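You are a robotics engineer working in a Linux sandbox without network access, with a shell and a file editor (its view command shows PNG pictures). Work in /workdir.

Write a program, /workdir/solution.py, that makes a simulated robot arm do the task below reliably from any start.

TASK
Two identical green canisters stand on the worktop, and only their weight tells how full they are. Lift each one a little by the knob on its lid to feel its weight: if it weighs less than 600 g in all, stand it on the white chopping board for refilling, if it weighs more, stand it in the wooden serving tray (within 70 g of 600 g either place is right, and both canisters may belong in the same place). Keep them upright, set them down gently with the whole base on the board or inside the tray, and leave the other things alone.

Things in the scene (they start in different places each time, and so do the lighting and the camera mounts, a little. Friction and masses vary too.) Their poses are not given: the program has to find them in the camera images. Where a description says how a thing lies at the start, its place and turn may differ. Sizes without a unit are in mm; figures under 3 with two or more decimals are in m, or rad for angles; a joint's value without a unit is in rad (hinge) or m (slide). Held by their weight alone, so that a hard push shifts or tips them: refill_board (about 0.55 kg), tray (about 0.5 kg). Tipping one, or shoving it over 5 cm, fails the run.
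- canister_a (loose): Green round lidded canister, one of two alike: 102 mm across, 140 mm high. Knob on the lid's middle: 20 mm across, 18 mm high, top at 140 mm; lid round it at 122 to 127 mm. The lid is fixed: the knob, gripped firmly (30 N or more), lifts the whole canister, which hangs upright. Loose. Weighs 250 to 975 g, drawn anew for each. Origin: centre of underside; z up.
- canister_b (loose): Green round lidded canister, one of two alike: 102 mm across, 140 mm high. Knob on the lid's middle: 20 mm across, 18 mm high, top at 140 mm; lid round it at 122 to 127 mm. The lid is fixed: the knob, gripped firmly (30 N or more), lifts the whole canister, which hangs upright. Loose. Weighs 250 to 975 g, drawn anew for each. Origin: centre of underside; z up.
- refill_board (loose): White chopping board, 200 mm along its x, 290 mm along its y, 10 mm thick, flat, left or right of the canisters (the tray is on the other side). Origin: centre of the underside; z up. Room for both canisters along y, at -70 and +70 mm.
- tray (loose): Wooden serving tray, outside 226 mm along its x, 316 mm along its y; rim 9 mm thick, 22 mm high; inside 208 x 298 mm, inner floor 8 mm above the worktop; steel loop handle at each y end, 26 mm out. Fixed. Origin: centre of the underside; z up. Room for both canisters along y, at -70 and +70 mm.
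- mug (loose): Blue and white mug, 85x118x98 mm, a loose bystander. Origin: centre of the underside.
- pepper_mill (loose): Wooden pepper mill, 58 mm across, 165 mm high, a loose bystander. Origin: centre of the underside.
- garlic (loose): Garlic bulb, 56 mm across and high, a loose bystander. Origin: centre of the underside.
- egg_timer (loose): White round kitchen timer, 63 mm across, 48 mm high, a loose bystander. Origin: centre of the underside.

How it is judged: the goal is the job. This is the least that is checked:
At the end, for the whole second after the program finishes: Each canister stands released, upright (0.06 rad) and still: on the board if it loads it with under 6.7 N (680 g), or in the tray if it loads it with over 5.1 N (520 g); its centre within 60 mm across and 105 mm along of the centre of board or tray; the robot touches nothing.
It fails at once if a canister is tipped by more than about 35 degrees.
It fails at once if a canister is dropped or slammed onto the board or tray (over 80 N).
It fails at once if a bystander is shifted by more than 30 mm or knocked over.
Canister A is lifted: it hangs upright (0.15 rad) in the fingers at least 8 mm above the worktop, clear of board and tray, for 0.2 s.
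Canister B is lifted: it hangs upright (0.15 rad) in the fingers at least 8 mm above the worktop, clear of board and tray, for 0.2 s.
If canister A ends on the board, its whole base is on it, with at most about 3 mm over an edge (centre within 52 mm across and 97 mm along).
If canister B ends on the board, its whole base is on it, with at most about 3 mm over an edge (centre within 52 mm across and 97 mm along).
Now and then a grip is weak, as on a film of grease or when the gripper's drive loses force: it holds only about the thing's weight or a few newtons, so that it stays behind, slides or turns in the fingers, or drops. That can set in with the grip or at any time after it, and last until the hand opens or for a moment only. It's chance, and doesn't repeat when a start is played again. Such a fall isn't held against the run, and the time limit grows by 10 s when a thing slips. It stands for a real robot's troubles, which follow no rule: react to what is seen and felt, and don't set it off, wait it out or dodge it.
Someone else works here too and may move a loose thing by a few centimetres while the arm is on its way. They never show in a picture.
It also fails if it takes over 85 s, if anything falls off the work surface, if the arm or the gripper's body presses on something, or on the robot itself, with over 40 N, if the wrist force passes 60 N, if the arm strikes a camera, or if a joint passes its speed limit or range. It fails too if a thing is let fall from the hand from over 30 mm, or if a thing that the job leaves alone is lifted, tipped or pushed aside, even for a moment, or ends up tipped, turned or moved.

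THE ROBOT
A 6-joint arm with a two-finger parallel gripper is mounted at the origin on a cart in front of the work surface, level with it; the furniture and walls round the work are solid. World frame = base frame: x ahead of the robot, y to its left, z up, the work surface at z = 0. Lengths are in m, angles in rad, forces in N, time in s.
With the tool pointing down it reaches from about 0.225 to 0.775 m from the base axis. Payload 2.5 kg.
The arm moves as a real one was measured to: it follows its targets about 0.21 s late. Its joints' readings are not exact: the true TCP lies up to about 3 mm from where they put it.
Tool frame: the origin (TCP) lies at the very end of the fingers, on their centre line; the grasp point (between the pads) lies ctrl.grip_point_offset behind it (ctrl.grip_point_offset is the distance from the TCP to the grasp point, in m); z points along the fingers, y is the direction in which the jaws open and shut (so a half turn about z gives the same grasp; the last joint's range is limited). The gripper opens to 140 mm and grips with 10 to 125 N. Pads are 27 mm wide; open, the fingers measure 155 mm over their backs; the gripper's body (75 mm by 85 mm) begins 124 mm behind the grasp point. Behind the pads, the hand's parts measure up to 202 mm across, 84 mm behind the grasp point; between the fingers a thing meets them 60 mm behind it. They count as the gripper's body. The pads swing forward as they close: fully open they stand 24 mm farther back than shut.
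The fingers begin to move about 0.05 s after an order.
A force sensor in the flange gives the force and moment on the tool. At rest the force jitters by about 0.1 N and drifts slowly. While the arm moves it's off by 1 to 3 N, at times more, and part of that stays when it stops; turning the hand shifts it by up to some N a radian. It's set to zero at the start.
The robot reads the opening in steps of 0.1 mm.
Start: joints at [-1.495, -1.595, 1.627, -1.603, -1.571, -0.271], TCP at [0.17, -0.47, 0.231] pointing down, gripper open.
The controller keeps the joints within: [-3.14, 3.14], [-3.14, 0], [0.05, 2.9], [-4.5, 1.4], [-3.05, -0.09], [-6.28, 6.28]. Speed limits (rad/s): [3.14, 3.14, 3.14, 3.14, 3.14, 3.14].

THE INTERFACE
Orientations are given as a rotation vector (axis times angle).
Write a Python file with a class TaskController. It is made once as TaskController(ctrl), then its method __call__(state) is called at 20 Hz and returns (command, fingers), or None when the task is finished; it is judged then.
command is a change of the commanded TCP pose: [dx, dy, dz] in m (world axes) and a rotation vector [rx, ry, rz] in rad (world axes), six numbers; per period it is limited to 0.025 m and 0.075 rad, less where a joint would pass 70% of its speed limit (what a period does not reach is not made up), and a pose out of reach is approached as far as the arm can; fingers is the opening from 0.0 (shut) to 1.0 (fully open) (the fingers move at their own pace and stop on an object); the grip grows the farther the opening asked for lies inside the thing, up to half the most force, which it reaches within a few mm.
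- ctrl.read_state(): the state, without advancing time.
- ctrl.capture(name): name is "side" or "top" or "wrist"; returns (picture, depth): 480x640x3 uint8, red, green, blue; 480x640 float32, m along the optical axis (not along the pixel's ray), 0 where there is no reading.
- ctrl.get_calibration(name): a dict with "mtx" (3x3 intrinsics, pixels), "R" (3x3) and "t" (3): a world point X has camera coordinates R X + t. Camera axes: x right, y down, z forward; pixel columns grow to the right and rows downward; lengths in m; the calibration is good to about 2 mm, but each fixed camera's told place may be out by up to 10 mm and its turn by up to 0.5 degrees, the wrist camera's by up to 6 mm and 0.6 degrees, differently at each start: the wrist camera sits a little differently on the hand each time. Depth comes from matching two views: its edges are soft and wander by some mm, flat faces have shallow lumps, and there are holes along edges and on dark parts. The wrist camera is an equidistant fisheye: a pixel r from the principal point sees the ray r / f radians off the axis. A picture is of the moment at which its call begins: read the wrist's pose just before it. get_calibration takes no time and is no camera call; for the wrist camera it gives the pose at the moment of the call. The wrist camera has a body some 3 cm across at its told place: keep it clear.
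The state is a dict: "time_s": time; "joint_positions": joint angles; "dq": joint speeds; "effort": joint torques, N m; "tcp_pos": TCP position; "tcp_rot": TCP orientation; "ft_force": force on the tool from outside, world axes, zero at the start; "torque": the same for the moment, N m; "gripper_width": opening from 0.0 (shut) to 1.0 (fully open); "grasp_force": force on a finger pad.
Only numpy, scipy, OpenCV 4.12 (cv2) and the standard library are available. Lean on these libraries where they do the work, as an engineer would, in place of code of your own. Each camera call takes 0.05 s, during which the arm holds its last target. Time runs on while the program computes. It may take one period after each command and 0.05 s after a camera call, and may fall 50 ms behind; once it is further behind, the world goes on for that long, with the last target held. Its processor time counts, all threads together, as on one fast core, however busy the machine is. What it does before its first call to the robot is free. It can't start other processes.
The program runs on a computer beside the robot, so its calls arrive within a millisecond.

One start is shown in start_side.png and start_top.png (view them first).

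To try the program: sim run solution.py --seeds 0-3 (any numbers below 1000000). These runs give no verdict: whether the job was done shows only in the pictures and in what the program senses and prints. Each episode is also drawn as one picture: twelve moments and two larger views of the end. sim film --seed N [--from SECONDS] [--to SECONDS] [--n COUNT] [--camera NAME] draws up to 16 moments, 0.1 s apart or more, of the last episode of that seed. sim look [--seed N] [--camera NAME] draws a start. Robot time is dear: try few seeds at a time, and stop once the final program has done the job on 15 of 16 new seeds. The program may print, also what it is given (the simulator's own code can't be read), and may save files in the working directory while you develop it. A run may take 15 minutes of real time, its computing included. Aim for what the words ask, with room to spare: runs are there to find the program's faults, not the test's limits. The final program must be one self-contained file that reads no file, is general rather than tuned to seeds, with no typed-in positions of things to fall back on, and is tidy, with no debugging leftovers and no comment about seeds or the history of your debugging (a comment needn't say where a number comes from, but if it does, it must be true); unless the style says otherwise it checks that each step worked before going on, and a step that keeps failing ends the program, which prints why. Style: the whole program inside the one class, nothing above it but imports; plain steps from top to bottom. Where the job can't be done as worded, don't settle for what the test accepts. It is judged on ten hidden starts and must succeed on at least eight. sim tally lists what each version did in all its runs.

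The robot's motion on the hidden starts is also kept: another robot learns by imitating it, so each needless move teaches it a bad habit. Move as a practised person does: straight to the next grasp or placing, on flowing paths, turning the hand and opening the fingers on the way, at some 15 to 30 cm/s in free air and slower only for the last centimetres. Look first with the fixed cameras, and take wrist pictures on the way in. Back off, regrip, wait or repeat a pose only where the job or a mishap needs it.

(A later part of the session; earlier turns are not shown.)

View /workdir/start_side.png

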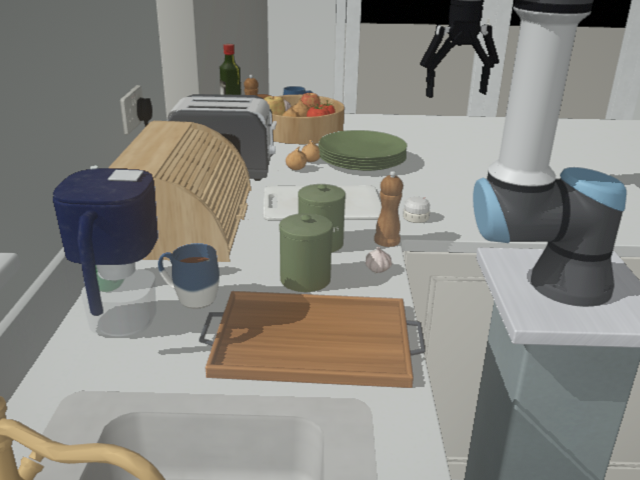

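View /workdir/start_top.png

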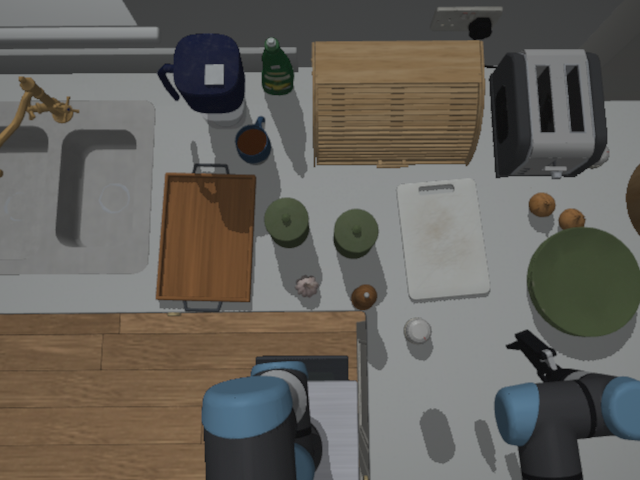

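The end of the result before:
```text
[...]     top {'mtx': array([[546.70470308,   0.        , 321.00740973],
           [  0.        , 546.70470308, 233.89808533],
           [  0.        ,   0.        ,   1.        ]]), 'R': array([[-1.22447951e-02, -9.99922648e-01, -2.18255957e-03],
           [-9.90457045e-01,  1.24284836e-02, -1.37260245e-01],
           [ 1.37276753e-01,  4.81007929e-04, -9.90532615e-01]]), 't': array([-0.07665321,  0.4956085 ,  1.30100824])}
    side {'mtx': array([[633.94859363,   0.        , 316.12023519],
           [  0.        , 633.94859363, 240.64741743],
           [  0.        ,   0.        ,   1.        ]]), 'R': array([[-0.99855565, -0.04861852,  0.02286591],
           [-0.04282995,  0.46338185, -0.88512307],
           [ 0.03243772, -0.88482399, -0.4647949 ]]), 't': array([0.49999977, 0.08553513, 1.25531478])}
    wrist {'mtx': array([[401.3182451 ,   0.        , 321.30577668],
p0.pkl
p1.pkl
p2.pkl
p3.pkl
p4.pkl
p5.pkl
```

```bash
cd /workdir; ls data; sim tally; cat > an.py <<'E'
import numpy as np,pickle,cv2
def cloud(dep,cal,fish=False):
    K=cal['mtx'];v,u=np.mgrid[:480,:640]
    x=(u-K[0,2])/K[0,0];y=(v-K[1,2])/K[1,1]
    if fish:
        r=np.hypot(x,y)+1e-9;s=np.tan(r)/r;x=x*s;y=y*s
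    P=np.dstack([x*dep,y*dep,dep])
    return (P-cal['t'])@cal['R']
def col(z,lo,hi,valid):
    o=cv2.applyColorMap(np.clip((z-lo)/(hi-lo)*255,0,255).astype(np.uint8),cv2.COLORMAP_TURBO);o[~valid]=0;return o
if __name__=='__main__':
  rows=[]
  for k in [0,4,5]:
    d=pickle.load(open(f'data/p{k}.pkl','rb'))
    (im,dep),cal=d['top'][0]
    P=cloud(dep,cal)
    (im2,dep2),cal2=d['wrist'][0]
    P2=cloud(dep2,cal2,True)
    rows.append(np.hstack([im[...,::-1],col(P[...,2],-.015,.03,dep>0),col(P2[...,2],-.015,.03,dep2>0)]))
    d1=d['top'][1][0][1]; m=(dep>0)&(d1>0)
    print(np.std((dep-d1)[m]),np.median(abs(dep-d1)[m]))
  cv2.imwrite('m.png',np.vstack(rows))
E
python3 an.py
```

View /workdir/m.png

```text
p0.pkl
p1.pkl
p2.pkl
p3.pkl
p4.pkl
p5.pkl
p6.pkl
p7.pkl
version 1, probe.py: 8 runs, on seeds 0-7; peak wrist force 0 N, highest fall 0 mm, largest shift of a thing to be left alone 1 mm
The program as it stands hasn't run.
0.0066008987 0.0031727552
0.006532569 0.0031186342
0.0067773256 0.0031489134
```

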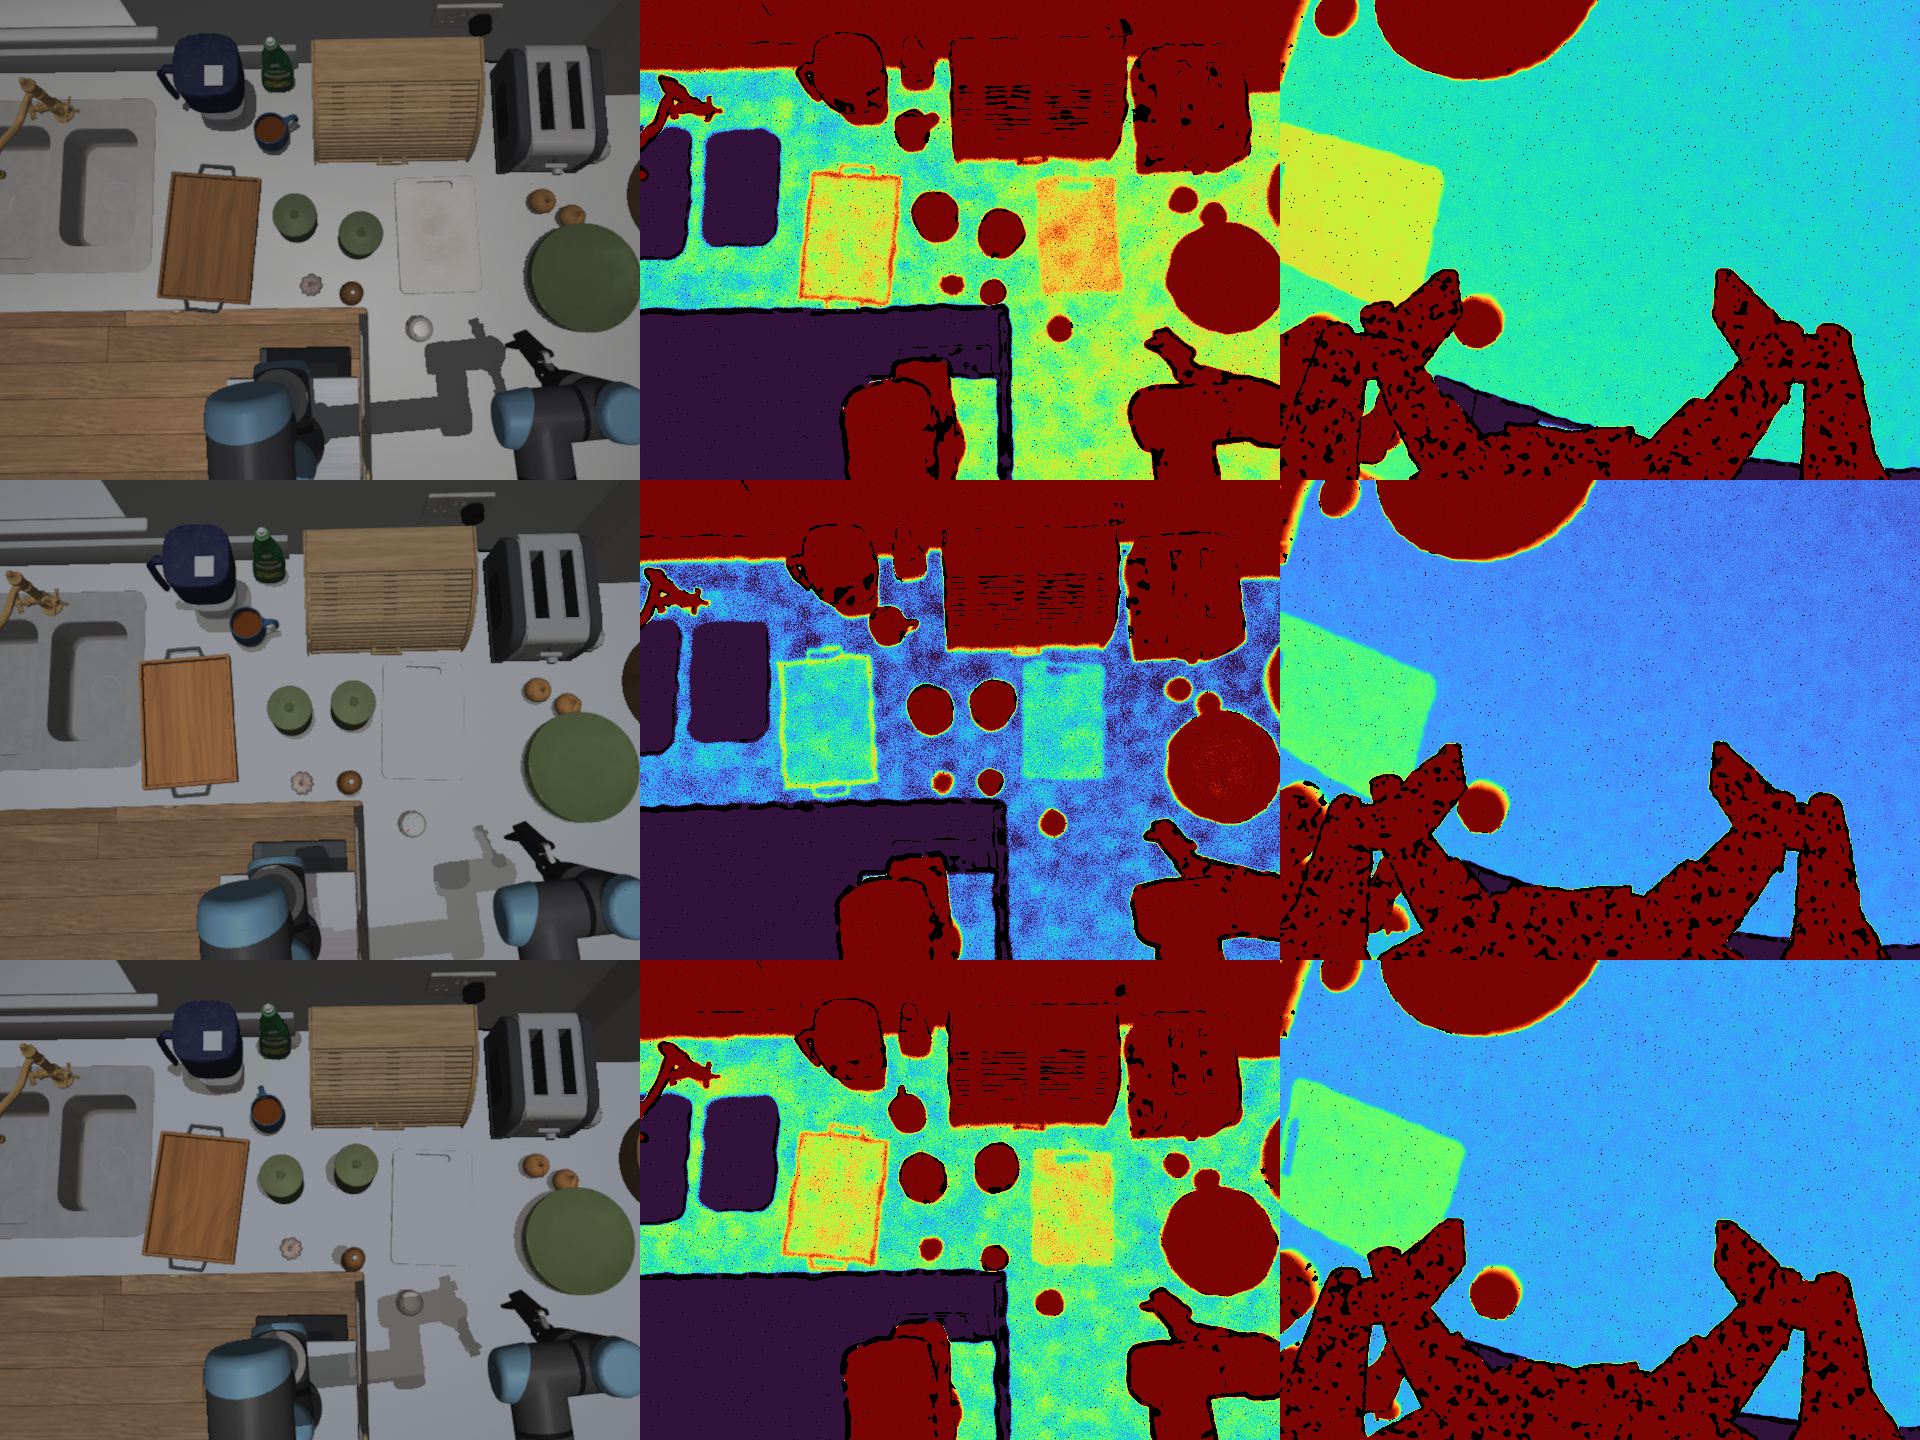

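```bash
cd /workdir; cat > probe2.py <<'E'
import numpy as np, pickle, cv2, time
from scipy.spatial.transform import Rotation as Rot
def cloud(dep,cal,fish=False):
    K=cal['mtx'];v,u=np.mgrid[:480,:640]
    x=(u-K[0,2])/K[0,0];y=(v-K[1,2])/K[1,1]
    if fish:
        r=np.hypot(x,y)+1e-9;s=np.tan(r)/r;x=x*s;y=y*s
    P=np.dstack([x*dep,y*dep,dep])
    return (P-cal['t'])@cal['R']
class TaskController:
    def __init__(s, ctrl):
        s.c=ctrl; s.g=s.run(); s.log=[]; s.pics=[]; s.f=1.0; s.tag=''
    def __call__(s, st):
        s.st=st
        r=next(s.g,None)
        if r is not None: s.log.append(dict(st,cmd=s.p.copy(),tag=s.tag))
        else: pickle.dump((s.log,s.pics),open('/workdir/data/q%d.pkl'%s.id,'wb'))
        return r
    def pic(s,n='wrist'):
        st=s.c.read_state();cal=s.c.get_calibration(n);im,d=s.c.capture(n);s.pics.append((n,st,cal,im,d));return im,d,cal
    def move(s,g,T,yaw=0):
        a=s.p.copy();n=int(T/.05);w0=0
        for i in range(1,n+1):
            u=i/n;w=u*u*(3-2*u);d=(np.array(g)-a)*(w-w0);s.p=s.p+d
            yield np.r_[d,0,0,yaw*(w-w0)],s.f
            w0=w
    def wait(s,T):
        for i in range(int(T/.05)): yield np.zeros(6),s.f
    def run(s):
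        s.p=s.st['tcp_pos'].copy()
        im,d,cal=s.pic('top');P=cloud(d,cal);s.id=int(abs(cal['t'][0])*1e6);print(s.id)
        s.pic()
        h=cv2.cvtColor(im,cv2.COLOR_RGB2HSV)
        m=(h[...,0]>30)&(h[...,0]<70)&(h[...,1]>50)&(P[...,2]>.105)&(P[...,2]<.155)&(P[...,0]<.65)&(abs(P[...,1])<.3)
        n,l,stt,_=cv2.connectedComponentsWithStats(m.astype(np.uint8))
        cs=[P[l==i].mean(0) for i in range(1,n) if stt[i,4]>600];print(cs)
        c=min(cs,key=lambda c:c[1])
        X=Rot.from_rotvec(s.st['tcp_rot']).as_matrix()[:,0]
        s.f=.4
        yield from s.move([c[0],c[1],.22],2.6,-np.arctan2(X[1],X[0]))
        yield from s.wait(1.0); s.pic()
        yield from s.move([c[0],c[1],.17],.6)
        yield from s.wait(1.0); s.pic(); s.pic('top'); s.pic('side')
        for dz,T in [(.015,.5),(-.015,.5),(.015,1.),(-.015,1.),(.03,.5),(-.03,.5)]:
            yield from s.move(s.p+[0,0,dz],T); yield from s.wait(1.0)
        s.f=.15;yield from s.wait(.8); s.pic()
E
sim run probe2.py --seeds 0-2
```

```text
seed 0: ran (17.6 s)
  peaks (forces smoothed over 0.04 s; joint_speed as a share of its limit): {'wrist_N': 0.64, 'joint_speed': 0.2}
  printed:
    67000
    [array([ 0.59579277, -0.16490441,  0.12449231]), array([ 0.52598584, -0.01097169,  0.12438881])]
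seed 1: ran (17.6 s)
  peaks (forces smoothed over 0.04 s; joint_speed as a share of its limit): {'wrist_N': 0.64, 'joint_speed': 0.2}
  printed:
    69990
    [array([0.57862431, 0.02103829, 0.11920661]), array([ 0.4953305 , -0.11216454,  0.11996065])]
seed 2: ran (17.6 s)
  peaks (forces smoothed over 0.04 s; joint_speed as a share of its limit): {'wrist_N': 0.64, 'joint_speed': 0.17}; upsets: ['canister_a was moved 19 mm at 4.3 s']
  printed:
    63041
    [array([ 0.57345585, -0.08016367,  0.12841943]), array([ 0.47627212, -0.17197641,  0.12701469])]
seed 0 drawn, picture: /workdir/pics/film_11_0.png
seed 1 drawn, picture: /workdir/pics/film_11_1.png
seed 2 drawn, picture: /workdir/pics/film_11_2.png
3 run
```

```bash
cd /workdir; cat > an2.py <<'E'
from an import *
np.set_printoptions(precision=4,suppress=True,linewidth=200)
rows=[]
for k in [67000,69990,63041]:
    log,pics=pickle.load(open(f'data/q{k}.pkl','rb'))
    r=[];r2=[]
    for i in [2,3,6]:
        n,st,cal,im,d=pics[i];P=cloud(d,cal,True)
        r.append(im[...,::-1]);r2.append(col(P[...,2],.11,.2,d>0))
    if k!=69990: rows+=[np.hstack(r),np.hstack(r2)]
    if k==67000:
        for l in log: print(f"{l['time_s']:.2f}",l['cmd'],l['tcp_pos'],l['ft_force'].round(2),l['effort'][1:3].round(2),round(l['gripper_width'],3)) if l['time_s']<8.5 else 0
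cv2.imwrite('m.png',np.vstack(rows))
E
python3 an2.py
```

View /workdir/m.png

```text
0.00 [ 0.1704 -0.4699  0.2312] [ 0.1699 -0.4702  0.2312] [0. 0. 0.] [-22.6  -23.72] 1.0
0.15 [ 0.1718 -0.4689  0.2311] [ 0.17   -0.4702  0.2312] [-0.05  0.13 -0.05] [-22.65 -23.67] 1.0
0.20 [ 0.174  -0.4673  0.2311] [ 0.17   -0.4702  0.2312] [-0.58 -0.16 -0.66] [-22.82 -23.57] 0.93
0.25 [ 0.1771 -0.4651  0.231 ] [ 0.1702 -0.4701  0.2312] [-0.46 -0.58 -0.49] [-23.17 -23.45] 0.841
0.30 [ 0.181  -0.4623  0.2309] [ 0.1708 -0.4696  0.2311] [-1.08 -1.07 -0.11] [-23.4  -23.34] 0.751
0.35 [ 0.1856 -0.459   0.2308] [ 0.1719 -0.4688  0.2311] [-0.95  0.02  0.17] [-23.5  -23.28] 0.662
0.40 [ 0.191  -0.4551  0.2306] [ 0.1736 -0.4676  0.2311] [-1.09 -0.52  0.32] [-23.5  -23.26] 0.572
0.45 [ 0.1971 -0.4508  0.2305] [ 0.1761 -0.4659  0.231 ] [-1.   -0.55 -0.07] [-23.43 -23.26] 0.484
0.50 [ 0.2038 -0.446   0.2303] [ 0.1792 -0.4636  0.2309] [-1.03 -0.51 -0.21] [-23.31 -23.34] 0.407
0.55 [ 0.2111 -0.4407  0.2301] [ 0.1832 -0.4609  0.2308] [-1.51 -0.1  -1.05] [-23.05 -23.35] 0.4
0.60 [ 0.219  -0.435   0.2299] [ 0.1878 -0.4576  0.2307] [-1.79 -0.72 -0.25] [-22.79 -23.41] 0.4
0.65 [ 0.2275 -0.429   0.2297] [ 0.1932 -0.4538  0.2305] [-1.76  0.89  0.38] [-22.54 -23.64] 0.4
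0.70 [ 0.2365 -0.4225  0.2294] [ 0.1992 -0.4496  0.2304] [-2.65 -0.25 -0.32] [-22.15 -23.46] 0.4
0.75 [ 0.2459 -0.4157  0.2292] [ 0.2059 -0.4449  0.2302] [-3.04 -0.52  0.52] [-21.86 -23.62] 0.4
0.80 [ 0.2558 -0.4087  0.2289] [ 0.2131 -0.4397  0.2301] [-2.59  0.26 -0.6 ] [-21.56 -23.72] 0.4
0.85 [ 0.2661 -0.4013  0.2287] [ 0.221  -0.4342  0.2299] [-1.65 -1.09  0.1 ] [-21.25 -23.83] 0.4
0.90 [ 0.2767 -0.3937  0.2284] [ 0.2294 -0.4283  0.2297] [-2.88 -0.29 -0.52] [-20.95 -23.91] 0.4
0.95 [ 0.2877 -0.3858  0.2281] [ 0.2384 -0.422   0.2295] [-3.46 -0.96 -0.63] [-20.57 -23.89] 0.4
1.00 [ 0.299  -0.3777  0.2278] [ 0.2477 -0.4154  0.2292] [-3.23  0.24 -1.11] [-20.42 -24.18] 0.4
1.05 [ 0.3105 -0.3695  0.2275] [ 0.2576 -0.4084  0.2289] [-3.34  0.02 -0.46] [-20.16 -24.19] 0.4
1.10 [ 0.3222 -0.3611  0.2272] [ 0.2678 -0.4012  0.2287] [-3.56  0.1  -0.71] [-19.96 -24.24] 0.4
1.15 [ 0.3341 -0.3525  0.2269] [ 0.2783 -0.3937  0.2284] [-3.33 -0.18 -0.35] [-19.81 -24.3 ] 0.4
1.20 [ 0.3462 -0.3439  0.2266] [ 0.2892 -0.386   0.2281] [-3.1   0.98 -0.93] [-19.72 -24.37] 0.4
1.25 [ 0.3583 -0.3351  0.2262] [ 0.3004 -0.3781  0.2278] [-4.98 -0.45  0.19] [-19.69 -24.41] 0.4
1.30 [ 0.3706 -0.3264  0.2259] [ 0.3118 -0.3699  0.2275] [-6.31 -0.23 -0.4 ] [-19.7  -24.49] 0.4
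1.35 [ 0.3829 -0.3176  0.2256] [ 0.3234 -0.3617  0.2271] [-5.81  0.24 -1.81] [-20.01 -24.59] 0.4
1.40 [ 0.3951 -0.3088  0.2253] [ 0.3352 -0.3533  0.2269] [-5.62  1.64 -0.76] [-19.88 -24.52] 0.4
1.45 [ 0.4074 -0.3     0.2249] [ 0.3472 -0.3447  0.2266] [-6.16 -1.65 -0.57] [-20.17 -24.55] 0.4
1.50 [ 0.4196 -0.2913  0.2246] [ 0.3592 -0.3361  0.2263] [-6.11  1.1  -0.34] [-20.48 -24.57] 0.4
1.55 [ 0.4316 -0.2826  0.2243] [ 0.3714 -0.3275  0.226 ] [-6.66  0.25 -0.26] [-20.85 -24.58] 0.4
1.60 [ 0.4435 -0.2741  0.224 ] [ 0.3835 -0.3188  0.2257] [-6.73  0.67 -0.48] [-21.28 -24.57] 0.4
1.65 [ 0.4553 -0.2657  0.2237] [ 0.3957 -0.3101  0.2254] [-6.54  0.45 -0.04] [-21.76 -24.54] 0.4
1.70 [ 0.4668 -0.2574  0.2234] [ 0.4078 -0.3014  0.2251] [-7.84 -1.28 -0.35] [-22.34 -24.53] 0.4
1.75 [ 0.478  -0.2493  0.2231] [ 0.4198 -0.2928  0.2248] [-8.06 -0.12 -1.25] [-22.96 -24.48] 0.4
1.80 [ 0.489  -0.2415  0.2228] [ 0.4317 -0.2842  0.2245] [-8.73 -1.42 -0.65] [-23.61 -24.44] 0.4
1.85 [ 0.4997 -0.2338  0.2225] [ 0.4435 -0.2757  0.2242] [-7.38 -1.88 -0.8 ] [-24.32 -24.38] 0.4
1.90 [ 0.5099 -0.2265  0.2223] [ 0.4551 -0.2674  0.2239] [-8.1  -2.44 -0.23] [-25.05 -24.32] 0.4
1.95 [ 0.5198 -0.2194  0.222 ] [ 0.4665 -0.2592  0.2237] [-7.44 -1.51 -1.02] [-25.83 -24.24] 0.4
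2.00 [ 0.5293 -0.2126  0.2217] [ 0.4776 -0.2511  0.2234] [-9.64 -2.25 -0.43] [-26.64 -24.16] 0.4
2.05 [ 0.5382 -0.2062  0.2215] [ 0.4885 -0.2433  0.2231] [-7.98 -2.62 -0.1 ] [-27.46 -24.07] 0.4
2.10 [ 0.5467 -0.2001  0.2213] [ 0.499  -0.2357  0.2228] [-10.18  -2.75   0.26] [-28.28 -23.96] 0.4
2.15 [ 0.5546 -0.1944  0.2211] [ 0.5091 -0.2283  0.2226] [-10.7   -1.83  -0.72] [-29.09 -23.85] 0.4
2.20 [ 0.5619 -0.1892  0.2209] [ 0.5189 -0.2213  0.2223] [-11.76  -2.73  -0.3 ] [-29.93 -23.75] 0.4
2.25 [ 0.5687 -0.1844  0.2207] [ 0.5282 -0.2145  0.222 ] [-10.22  -3.31   0.64] [-30.75 -23.62] 0.4
2.30 [ 0.5747 -0.18    0.2206] [ 0.5371 -0.2081  0.2218] [-10.73  -2.14   0.23] [-31.55 -23.48] 0.4
2.35 [ 0.5801 -0.1762  0.2204] [ 0.5454 -0.202   0.2216] [-10.31  -4.11  -0.99] [-32.35 -23.36] 0.4
2.40 [ 0.5847 -0.1728  0.2203] [ 0.5532 -0.1963  0.2214] [-10.69  -3.52  -1.14] [-33.1  -23.22] 0.4
2.45 [ 0.5886 -0.17    0.2202] [ 0.5604 -0.191   0.2211] [-11.04  -3.03  -0.55] [-33.82 -23.08] 0.4
2.50 [ 0.5917 -0.1678  0.2201] [ 0.567  -0.1862  0.2209] [-11.2   -4.23  -0.83] [-34.51 -22.96] 0.4
2.55 [ 0.594  -0.1662  0.22  ] [ 0.573  -0.1818  0.2207] [-10.81  -4.35  -0.43] [-35.13 -22.79] 0.4
2.60 [ 0.5953 -0.1652  0.22  ] [ 0.5782 -0.1779  0.2206] [-11.37  -4.87  -0.71] [-35.71 -22.68] 0.4
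2.65 [ 0.5958 -0.1649  0.22  ] [ 0.5827 -0.1746  0.2204] [-10.68  -4.54  -0.56] [-36.23 -22.52] 0.4
2.70 [ 0.5958 -0.1649  0.22  ] [ 0.5865 -0.1719  0.2203] [-11.42  -4.16  -1.29] [-36.69 -22.4 ] 0.4
2.75 [ 0.5958 -0.1649  0.22  ] [ 0.5894 -0.1696  0.2202] [-11.34  -4.33  -0.64] [-36.82 -22.34] 0.4
2.80 [ 0.5958 -0.1649  0.22  ] [ 0.5916 -0.168   0.2201] [-10.84  -4.9   -0.83] [-37.11 -22.53] 0.4
2.85 [ 0.5958 -0.1649  0.22  ] [ 0.5931 -0.1669  0.2201] [-11.61  -5.65  -0.22] [-36.75 -22.86] 0.4
2.90 [ 0.5958 -0.1649  0.22  ] [ 0.5941 -0.1662  0.22  ] [-10.94  -5.2   -0.18] [-36.4  -23.09] 0.4
2.95 [ 0.5958 -0.1649  0.22  ] [ 0.5948 -0.1657  0.22  ] [-11.04  -4.72   0.04] [-36.17 -23.32] 0.4
3.00 [ 0.5958 -0.1649  0.22  ] [ 0.5951 -0.1654  0.22  ] [-11.32  -5.3   -0.36] [-35.99 -23.46] 0.4
3.05 [ 0.5958 -0.1649  0.22  ] [ 0.5954 -0.1652  0.22  ] [-10.86  -4.87  -0.56] [-35.88 -23.55] 0.4
3.10 [ 0.5958 -0.1649  0.22  ] [ 0.5955 -0.1651  0.22  ] [-10.76  -4.49  -0.53] [-35.81 -23.61] 0.4
3.15 [ 0.5958 -0.1649  0.22  ] [ 0.5956 -0.165   0.22  ] [-10.81  -5.08  -1.12] [-35.78 -23.65] 0.4
3.20 [ 0.5958 -0.1649  0.22  ] [ 0.5957 -0.165   0.22  ] [-11.13  -5.23  -0.56] [-35.73 -23.68] 0.4
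3.25 [ 0.5958 -0.1649  0.22  ] [ 0.5957 -0.165   0.22  ] [-10.86  -5.23  -0.37] [-35.72 -23.71] 0.4
3.30 [ 0.5958 -0.1649  0.22  ] [ 0.5958 -0.165   0.22  ] [-10.98  -5.02  -0.6 ] [-35.72 -23.71] 0.4
3.35 [ 0.5958 -0.1649  0.22  ] [ 0.5958 -0.1649  0.22  ] [-11.02  -5.11  -0.09] [-35.7 -23.7] 0.4
3.40 [ 0.5958 -0.1649  0.22  ] [ 0.5958 -0.1649  0.22  ] [-11.09  -5.1   -0.45] [-35.69 -23.72] 0.4
3.45 [ 0.5958 -0.1649  0.22  ] [ 0.5958 -0.1649  0.22  ] [-11.09  -5.08  -0.6 ] [-35.7  -23.71] 0.4
3.50 [ 0.5958 -0.1649  0.22  ] [ 0.5958 -0.1649  0.22  ] [-11.06  -4.91  -0.41] [-35.69 -23.72] 0.4
3.55 [ 0.5958 -0.1649  0.22  ] [ 0.5958 -0.1649  0.22  ] [-11.06  -5.18  -0.29] [-35.69 -23.71] 0.4
3.60 [ 0.5958 -0.1649  0.22  ] [ 0.5958 -0.1649  0.22  ] [-11.39  -4.99  -0.49] [-35.7  -23.72] 0.4
3.65 [ 0.5958 -0.1649  0.22  ] [ 0.5958 -0.1649  0.22  ] [-11.26  -4.94  -0.34] [-35.69 -23.73] 0.4
3.70 [ 0.5958 -0.1649  0.2188] [ 0.5958 -0.1649  0.22  ] [-11.27  -4.94  -0.5 ] [-35.7  -23.73] 0.4
3.80 [ 0.5958 -0.1649  0.2156] [ 0.5958 -0.1649  0.22  ] [-11.23  -5.03  -0.53] [-35.67 -23.55] 0.4
3.85 [ 0.5958 -0.1649  0.2109] [ 0.5958 -0.1649  0.2199] [-11.4   -5.13  -0.1 ] [-35.33 -22.65] 0.4
3.90 [ 0.5958 -0.1649  0.205 ] [ 0.5959 -0.165   0.2195] [-11.25  -5.41  -0.24] [-34.71 -21.45] 0.4
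3.95 [ 0.5958 -0.1649  0.1984] [ 0.5959 -0.165   0.2181] [-11.94  -4.68   0.19] [-34.34 -21.12] 0.4
4.00 [ 0.5958 -0.1649  0.1916] [ 0.5959 -0.165   0.2158] [-12.5   -4.05   0.62] [-34.09 -20.52] 0.4
4.05 [ 0.5958 -0.1649  0.185 ] [ 0.596  -0.165   0.2124] [-11.6   -4.51   0.27] [-34.23 -21.  ] 0.4
4.10 [ 0.5958 -0.1649  0.1791] [ 0.596  -0.165   0.2079] [-11.41  -5.49   0.34] [-34.51 -21.7 ] 0.4
4.15 [ 0.5958 -0.1649  0.1744] [ 0.596  -0.165   0.2026] [-11.59  -4.51   0.24] [-34.93 -22.54] 0.4
4.20 [ 0.5958 -0.1649  0.1712] [ 0.596  -0.165   0.1969] [-11.15  -5.12   0.83] [-35.45 -23.49] 0.4
4.25 [ 0.5958 -0.1649  0.17  ] [ 0.596  -0.165   0.1911] [-10.78  -5.52   0.52] [-36.05 -24.51] 0.4
4.30 [ 0.5958 -0.1649  0.17  ] [ 0.5959 -0.165   0.1856] [-11.04  -5.08  -0.83] [-36.74 -25.52] 0.4
4.35 [ 0.5958 -0.1649  0.17  ] [ 0.5959 -0.165   0.1809] [-11.83  -5.87  -1.73] [-37.4  -26.39] 0.4
4.40 [ 0.5958 -0.1649  0.17  ] [ 0.5958 -0.1649  0.1772] [-12.32  -4.79  -0.83] [-37.6  -26.47] 0.4
4.45 [ 0.5958 -0.1649  0.17  ] [ 0.5958 -0.1649  0.1746] [-11.06  -4.77  -0.94] [-37.22 -25.8 ] 0.4
4.50 [ 0.5958 -0.1649  0.17  ] [ 0.5958 -0.1649  0.1729] [-11.16  -5.16   0.09] [-36.8  -24.93] 0.4
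4.55 [ 0.5958 -0.1649  0.17  ] [ 0.5958 -0.1649  0.1719] [-11.26  -4.63   0.16] [-36.54 -24.66] 0.4
4.60 [ 0.5958 -0.1649  0.17  ] [ 0.5958 -0.1649  0.1712] [-11.39  -4.79   0.09] [-36.31 -24.22] 0.4
4.65 [ 0.5958 -0.1649  0.17  ] [ 0.5958 -0.1649  0.1707] [-11.72  -4.89  -0.06] [-36.16 -23.94] 0.4
4.70 [ 0.5958 -0.1649  0.17  ] [ 0.5958 -0.1649  0.1705] [-12.07  -4.69   0.29] [-36.05 -23.78] 0.4
4.75 [ 0.5958 -0.1649  0.17  ] [ 0.5958 -0.1649  0.1703] [-11.82  -5.25   0.45] [-36.   -23.67] 0.4
4.80 [ 0.5958 -0.1649  0.17  ] [ 0.5958 -0.1649  0.1702] [-11.76  -4.82  -0.13] [-35.98 -23.62] 0.4
4.85 [ 0.5958 -0.1649  0.17  ] [ 0.5958 -0.1649  0.1701] [-11.8   -5.26  -0.09] [-35.96 -23.58] 0.4
4.90 [ 0.5958 -0.1649  0.17  ] [ 0.5958 -0.1649  0.1701] [-11.78  -4.81  -0.12] [-35.94 -23.54] 0.4
4.95 [ 0.5958 -0.1649  0.17  ] [ 0.5958 -0.1649  0.1701] [-11.76  -4.73  -0.1 ] [-35.94 -23.53] 0.4
5.00 [ 0.5958 -0.1649  0.17  ] [ 0.5958 -0.1649  0.1701] [-12.04  -4.83   0.08] [-35.93 -23.52] 0.4
5.05 [ 0.5958 -0.1649  0.17  ] [ 0.5958 -0.1649  0.17  ] [-12.16  -4.95   0.11] [-35.95 -23.52] 0.4
5.10 [ 0.5958 -0.1649  0.17  ] [ 0.5958 -0.1649  0.17  ] [-11.91  -5.03  -0.13] [-35.94 -23.51] 0.4
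5.15 [ 0.5958 -0.1649  0.17  ] [ 0.5958 -0.1649  0.17  ] [-12.08  -4.9   -0.1 ] [-35.94 -23.51] 0.4
5.20 [ 0.5958 -0.1649  0.17  ] [ 0.5958 -0.1649  0.17  ] [-12.15  -4.91  -0.29] [-35.94 -23.51] 0.4
5.25 [ 0.5958 -0.1649  0.17  ] [ 0.5958 -0.1649  0.17  ] [-12.18  -5.37  -0.06] [-35.94 -23.5 ] 0.4
5.30 [ 0.5958 -0.1649  0.1704] [ 0.5958 -0.1649  0.17  ] [-11.83  -4.78  -0.21] [-35.93 -23.51] 0.4
5.50 [ 0.5958 -0.1649  0.1716] [ 0.5958 -0.1649  0.17  ] [-12.14  -5.02  -0.35] [-35.96 -23.57] 0.4
5.55 [ 0.5958 -0.1649  0.1732] [ 0.5958 -0.1649  0.17  ] [-11.86  -5.08   0.31] [-36.1  -23.85] 0.4
5.60 [ 0.5958 -0.1649  0.1753] [ 0.5957 -0.1649  0.1702] [-12.29  -5.17  -0.28] [-36.37 -24.27] 0.4
5.65 [ 0.5958 -0.1649  0.1775] [ 0.5958 -0.1649  0.1706] [-12.36  -4.85  -0.08] [-36.49 -24.46] 0.4
5.70 [ 0.5958 -0.1649  0.1797] [ 0.5958 -0.1649  0.1715] [-11.86  -5.25  -0.73] [-36.5  -24.49] 0.4
5.75 [ 0.5958 -0.1649  0.1818] [ 0.5957 -0.1649  0.1727] [-11.21  -5.15  -0.26] [-36.42 -24.38] 0.4
5.80 [ 0.5958 -0.1649  0.1834] [ 0.5958 -0.1649  0.1743] [-11.67  -4.56  -0.84] [-36.24 -24.14] 0.4
5.85 [ 0.5958 -0.1649  0.1846] [ 0.5958 -0.1649  0.176 ] [-11.27  -4.6   -0.93] [-36.03 -23.84] 0.4
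5.90 [ 0.5958 -0.1649  0.185 ] [ 0.5958 -0.1649  0.1779] [-11.58  -5.78  -0.08] [-35.82 -23.47] 0.4
5.95 [ 0.5958 -0.1649  0.185 ] [ 0.5958 -0.1649  0.1797] [-10.75  -5.28  -0.56] [-35.57 -23.06] 0.4
6.00 [ 0.5958 -0.1649  0.185 ] [ 0.5959 -0.1649  0.1813] [-10.8   -4.28  -0.15] [-35.32 -22.7 ] 0.4
6.05 [ 0.5958 -0.1649  0.185 ] [ 0.5959 -0.165   0.1825] [-11.83  -4.66  -0.34] [-35.26 -22.61] 0.4
6.10 [ 0.5958 -0.1649  0.185 ] [ 0.5959 -0.165   0.1834] [-11.5   -3.79  -0.79] [-35.37 -22.85] 0.4
6.15 [ 0.5958 -0.1649  0.185 ] [ 0.5958 -0.165   0.184 ] [-11.24  -4.48  -0.9 ] [-35.51 -23.07] 0.4
6.20 [ 0.5958 -0.1649  0.185 ] [ 0.5958 -0.1649  0.1844] [-11.15  -4.58  -0.7 ] [-35.62 -23.24] 0.4
6.25 [ 0.5958 -0.1649  0.185 ] [ 0.5958 -0.1649  0.1846] [-11.42  -4.77  -0.94] [-35.71 -23.38] 0.4
6.30 [ 0.5958 -0.1649  0.185 ] [ 0.5958 -0.1649  0.1848] [-11.42  -4.77  -1.02] [-35.75 -23.46] 0.4
6.35 [ 0.5958 -0.1649  0.185 ] [ 0.5959 -0.1649  0.1849] [-11.13  -4.48  -0.7 ] [-35.77 -23.49] 0.4
6.40 [ 0.5958 -0.1649  0.185 ] [ 0.5958 -0.1649  0.1849] [-11.22  -4.83  -1.02] [-35.8  -23.56] 0.4
6.45 [ 0.5958 -0.1649  0.185 ] [ 0.5958 -0.1649  0.1849] [-11.26  -4.59  -0.92] [-35.81 -23.57] 0.4
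6.50 [ 0.5958 -0.1649  0.185 ] [ 0.5958 -0.1649  0.185 ] [-11.06  -4.42  -0.81] [-35.81 -23.58] 0.4
6.55 [ 0.5958 -0.1649  0.185 ] [ 0.5958 -0.1649  0.185 ] [-11.15  -4.75  -0.85] [-35.8  -23.58] 0.4
6.60 [ 0.5958 -0.1649  0.185 ] [ 0.5958 -0.1649  0.185 ] [-11.14  -4.78  -0.74] [-35.81 -23.6 ] 0.4
6.65 [ 0.5958 -0.1649  0.185 ] [ 0.5958 -0.1649  0.185 ] [-11.3   -4.71  -1.08] [-35.84 -23.6 ] 0.4
6.70 [ 0.5958 -0.1649  0.185 ] [ 0.5958 -0.1649  0.185 ] [-11.22  -4.58  -0.86] [-35.83 -23.61] 0.4
6.75 [ 0.5958 -0.1649  0.185 ] [ 0.5958 -0.1649  0.185 ] [-10.97  -4.42  -0.53] [-35.82 -23.59] 0.4
6.80 [ 0.5958 -0.1649  0.185 ] [ 0.5958 -0.1649  0.185 ] [-11.2   -4.49  -0.56] [-35.83 -23.6 ] 0.4
6.85 [ 0.5958 -0.1649  0.185 ] [ 0.5958 -0.1649  0.185 ] [-10.98  -4.68  -0.72] [-35.83 -23.61] 0.4
6.90 [ 0.5958 -0.1649  0.185 ] [ 0.5958 -0.1649  0.185 ] [-11.47  -4.89  -0.58] [-35.82 -23.61] 0.4
6.95 [ 0.5958 -0.1649  0.1846] [ 0.5958 -0.1649  0.185 ] [-11.31  -4.48  -0.66] [-35.82 -23.6 ] 0.4
7.00 [ 0.5958 -0.1649  0.1834] [ 0.5958 -0.1649  0.185 ] [-11.26  -4.21  -0.82] [-35.81 -23.54] 0.4
7.05 [ 0.5958 -0.1649  0.1818] [ 0.5958 -0.1649  0.185 ] [-11.16  -4.83  -0.62] [-35.64 -23.26] 0.4
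7.10 [ 0.5958 -0.1649  0.1797] [ 0.5958 -0.1649  0.1848] [-11.38  -4.18  -0.44] [-35.42 -22.85] 0.4
7.15 [ 0.5958 -0.1649  0.1775] [ 0.5959 -0.1649  0.1844] [-11.54  -4.52  -0.04] [-35.28 -22.63] 0.4
7.20 [ 0.5958 -0.1649  0.1753] [ 0.5959 -0.165   0.1835] [-11.22  -3.95  -0.34] [-35.24 -22.6 ] 0.4
7.25 [ 0.5958 -0.1649  0.1732] [ 0.5959 -0.1649  0.1823] [-11.26  -4.75  -1.11] [-35.32 -22.74] 0.4
7.30 [ 0.5958 -0.1649  0.1716] [ 0.5958 -0.165   0.1808] [-11.21  -5.47  -0.42] [-35.49 -23.02] 0.4
7.35 [ 0.5958 -0.1649  0.1704] [ 0.5958 -0.1649  0.179 ] [-11.06  -5.04   0.31] [-35.78 -23.32] 0.4
7.40 [ 0.5958 -0.1649  0.17  ] [ 0.5958 -0.1649  0.1771] [-11.38  -5.17   0.41] [-35.86 -23.6 ] 0.4
7.45 [ 0.5958 -0.1649  0.17  ] [ 0.5958 -0.1649  0.1753] [-11.1   -5.32  -0.58] [-36.17 -24.04] 0.4
7.50 [ 0.5958 -0.1649  0.17  ] [ 0.5958 -0.1649  0.1738] [-10.94  -4.78   0.26] [-36.33 -24.25] 0.4
7.55 [ 0.5958 -0.1649  0.17  ] [ 0.5958 -0.1649  0.1725] [-10.97  -4.22  -0.06] [-36.58 -24.59] 0.4
7.60 [ 0.5958 -0.1649  0.17  ] [ 0.5958 -0.1649  0.1716] [-10.93  -4.49  -0.36] [-36.42 -24.29] 0.4
7.65 [ 0.5958 -0.1649  0.17  ] [ 0.5958 -0.1649  0.171 ] [-11.01  -4.68  -0.18] [-36.24 -24.05] 0.4
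7.70 [ 0.5958 -0.1649  0.17  ] [ 0.5958 -0.1649  0.1706] [-11.04  -4.36  -0.24] [-36.14 -23.86] 0.4
7.75 [ 0.5958 -0.1649  0.17  ] [ 0.5958 -0.1649  0.1704] [-11.08  -4.23  -0.52] [-36.07 -23.74] 0.4
7.80 [ 0.5958 -0.1649  0.17  ] [ 0.5958 -0.1649  0.1703] [-10.66  -3.99  -0.37] [-36.02 -23.65] 0.4
7.85 [ 0.5958 -0.1649  0.17  ] [ 0.5958 -0.1649  0.1701] [-10.87  -4.39  -0.34] [-35.99 -23.61] 0.4
7.90 [ 0.5958 -0.1649  0.17  ] [ 0.5958 -0.165   0.1701] [-10.94  -4.12  -0.27] [-35.96 -23.57] 0.4
7.95 [ 0.5958 -0.1649  0.17  ] [ 0.5958 -0.1649  0.1701] [-10.68  -4.2   -0.23] [-35.95 -23.54] 0.4
8.00 [ 0.5958 -0.1649  0.17  ] [ 0.5958 -0.1649  0.1701] [-10.82  -4.19  -0.15] [-35.94 -23.54] 0.4
8.05 [ 0.5958 -0.1649  0.17  ] [ 0.5958 -0.1649  0.1701] [-10.66  -4.03  -0.37] [-35.93 -23.52] 0.4
8.10 [ 0.5958 -0.1649  0.17  ] [ 0.5958 -0.1649  0.17  ] [-10.48  -3.92   0.02] [-35.93 -23.51] 0.4
8.15 [ 0.5958 -0.1649  0.17  ] [ 0.5958 -0.1649  0.17  ] [-10.72  -4.02  -0.02] [-35.93 -23.51] 0.4
8.20 [ 0.5958 -0.1649  0.17  ] [ 0.5958 -0.1649  0.17  ] [-10.59  -4.39  -0.22] [-35.93 -23.51] 0.4
8.25 [ 0.5958 -0.1649  0.17  ] [ 0.5958 -0.1649  0.17  ] [-10.76  -4.43   0.19] [-35.92 -23.52] 0.4
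8.30 [ 0.5958 -0.1649  0.17  ] [ 0.5958 -0.1649  0.17  ] [-10.54  -4.24  -0.35] [-35.93 -23.51] 0.4
8.35 [ 0.5958 -0.1649  0.17  ] [ 0.5958 -0.1649  0.17  ] [-10.9   -4.4    0.23] [-35.92 -23.51] 0.4
8.40 [ 0.5958 -0.1649  0.17  ] [ 0.5958 -0.1649  0.17  ] [-10.78  -4.53  -0.23] [-35.93 -23.5 ] 0.4
8.45 [ 0.5958 -0.1649  0.1701] [ 0.5958 -0.1649  0.17  ] [-10.65  -4.09   0.19] [-35.93 -23.51] 0.4
```

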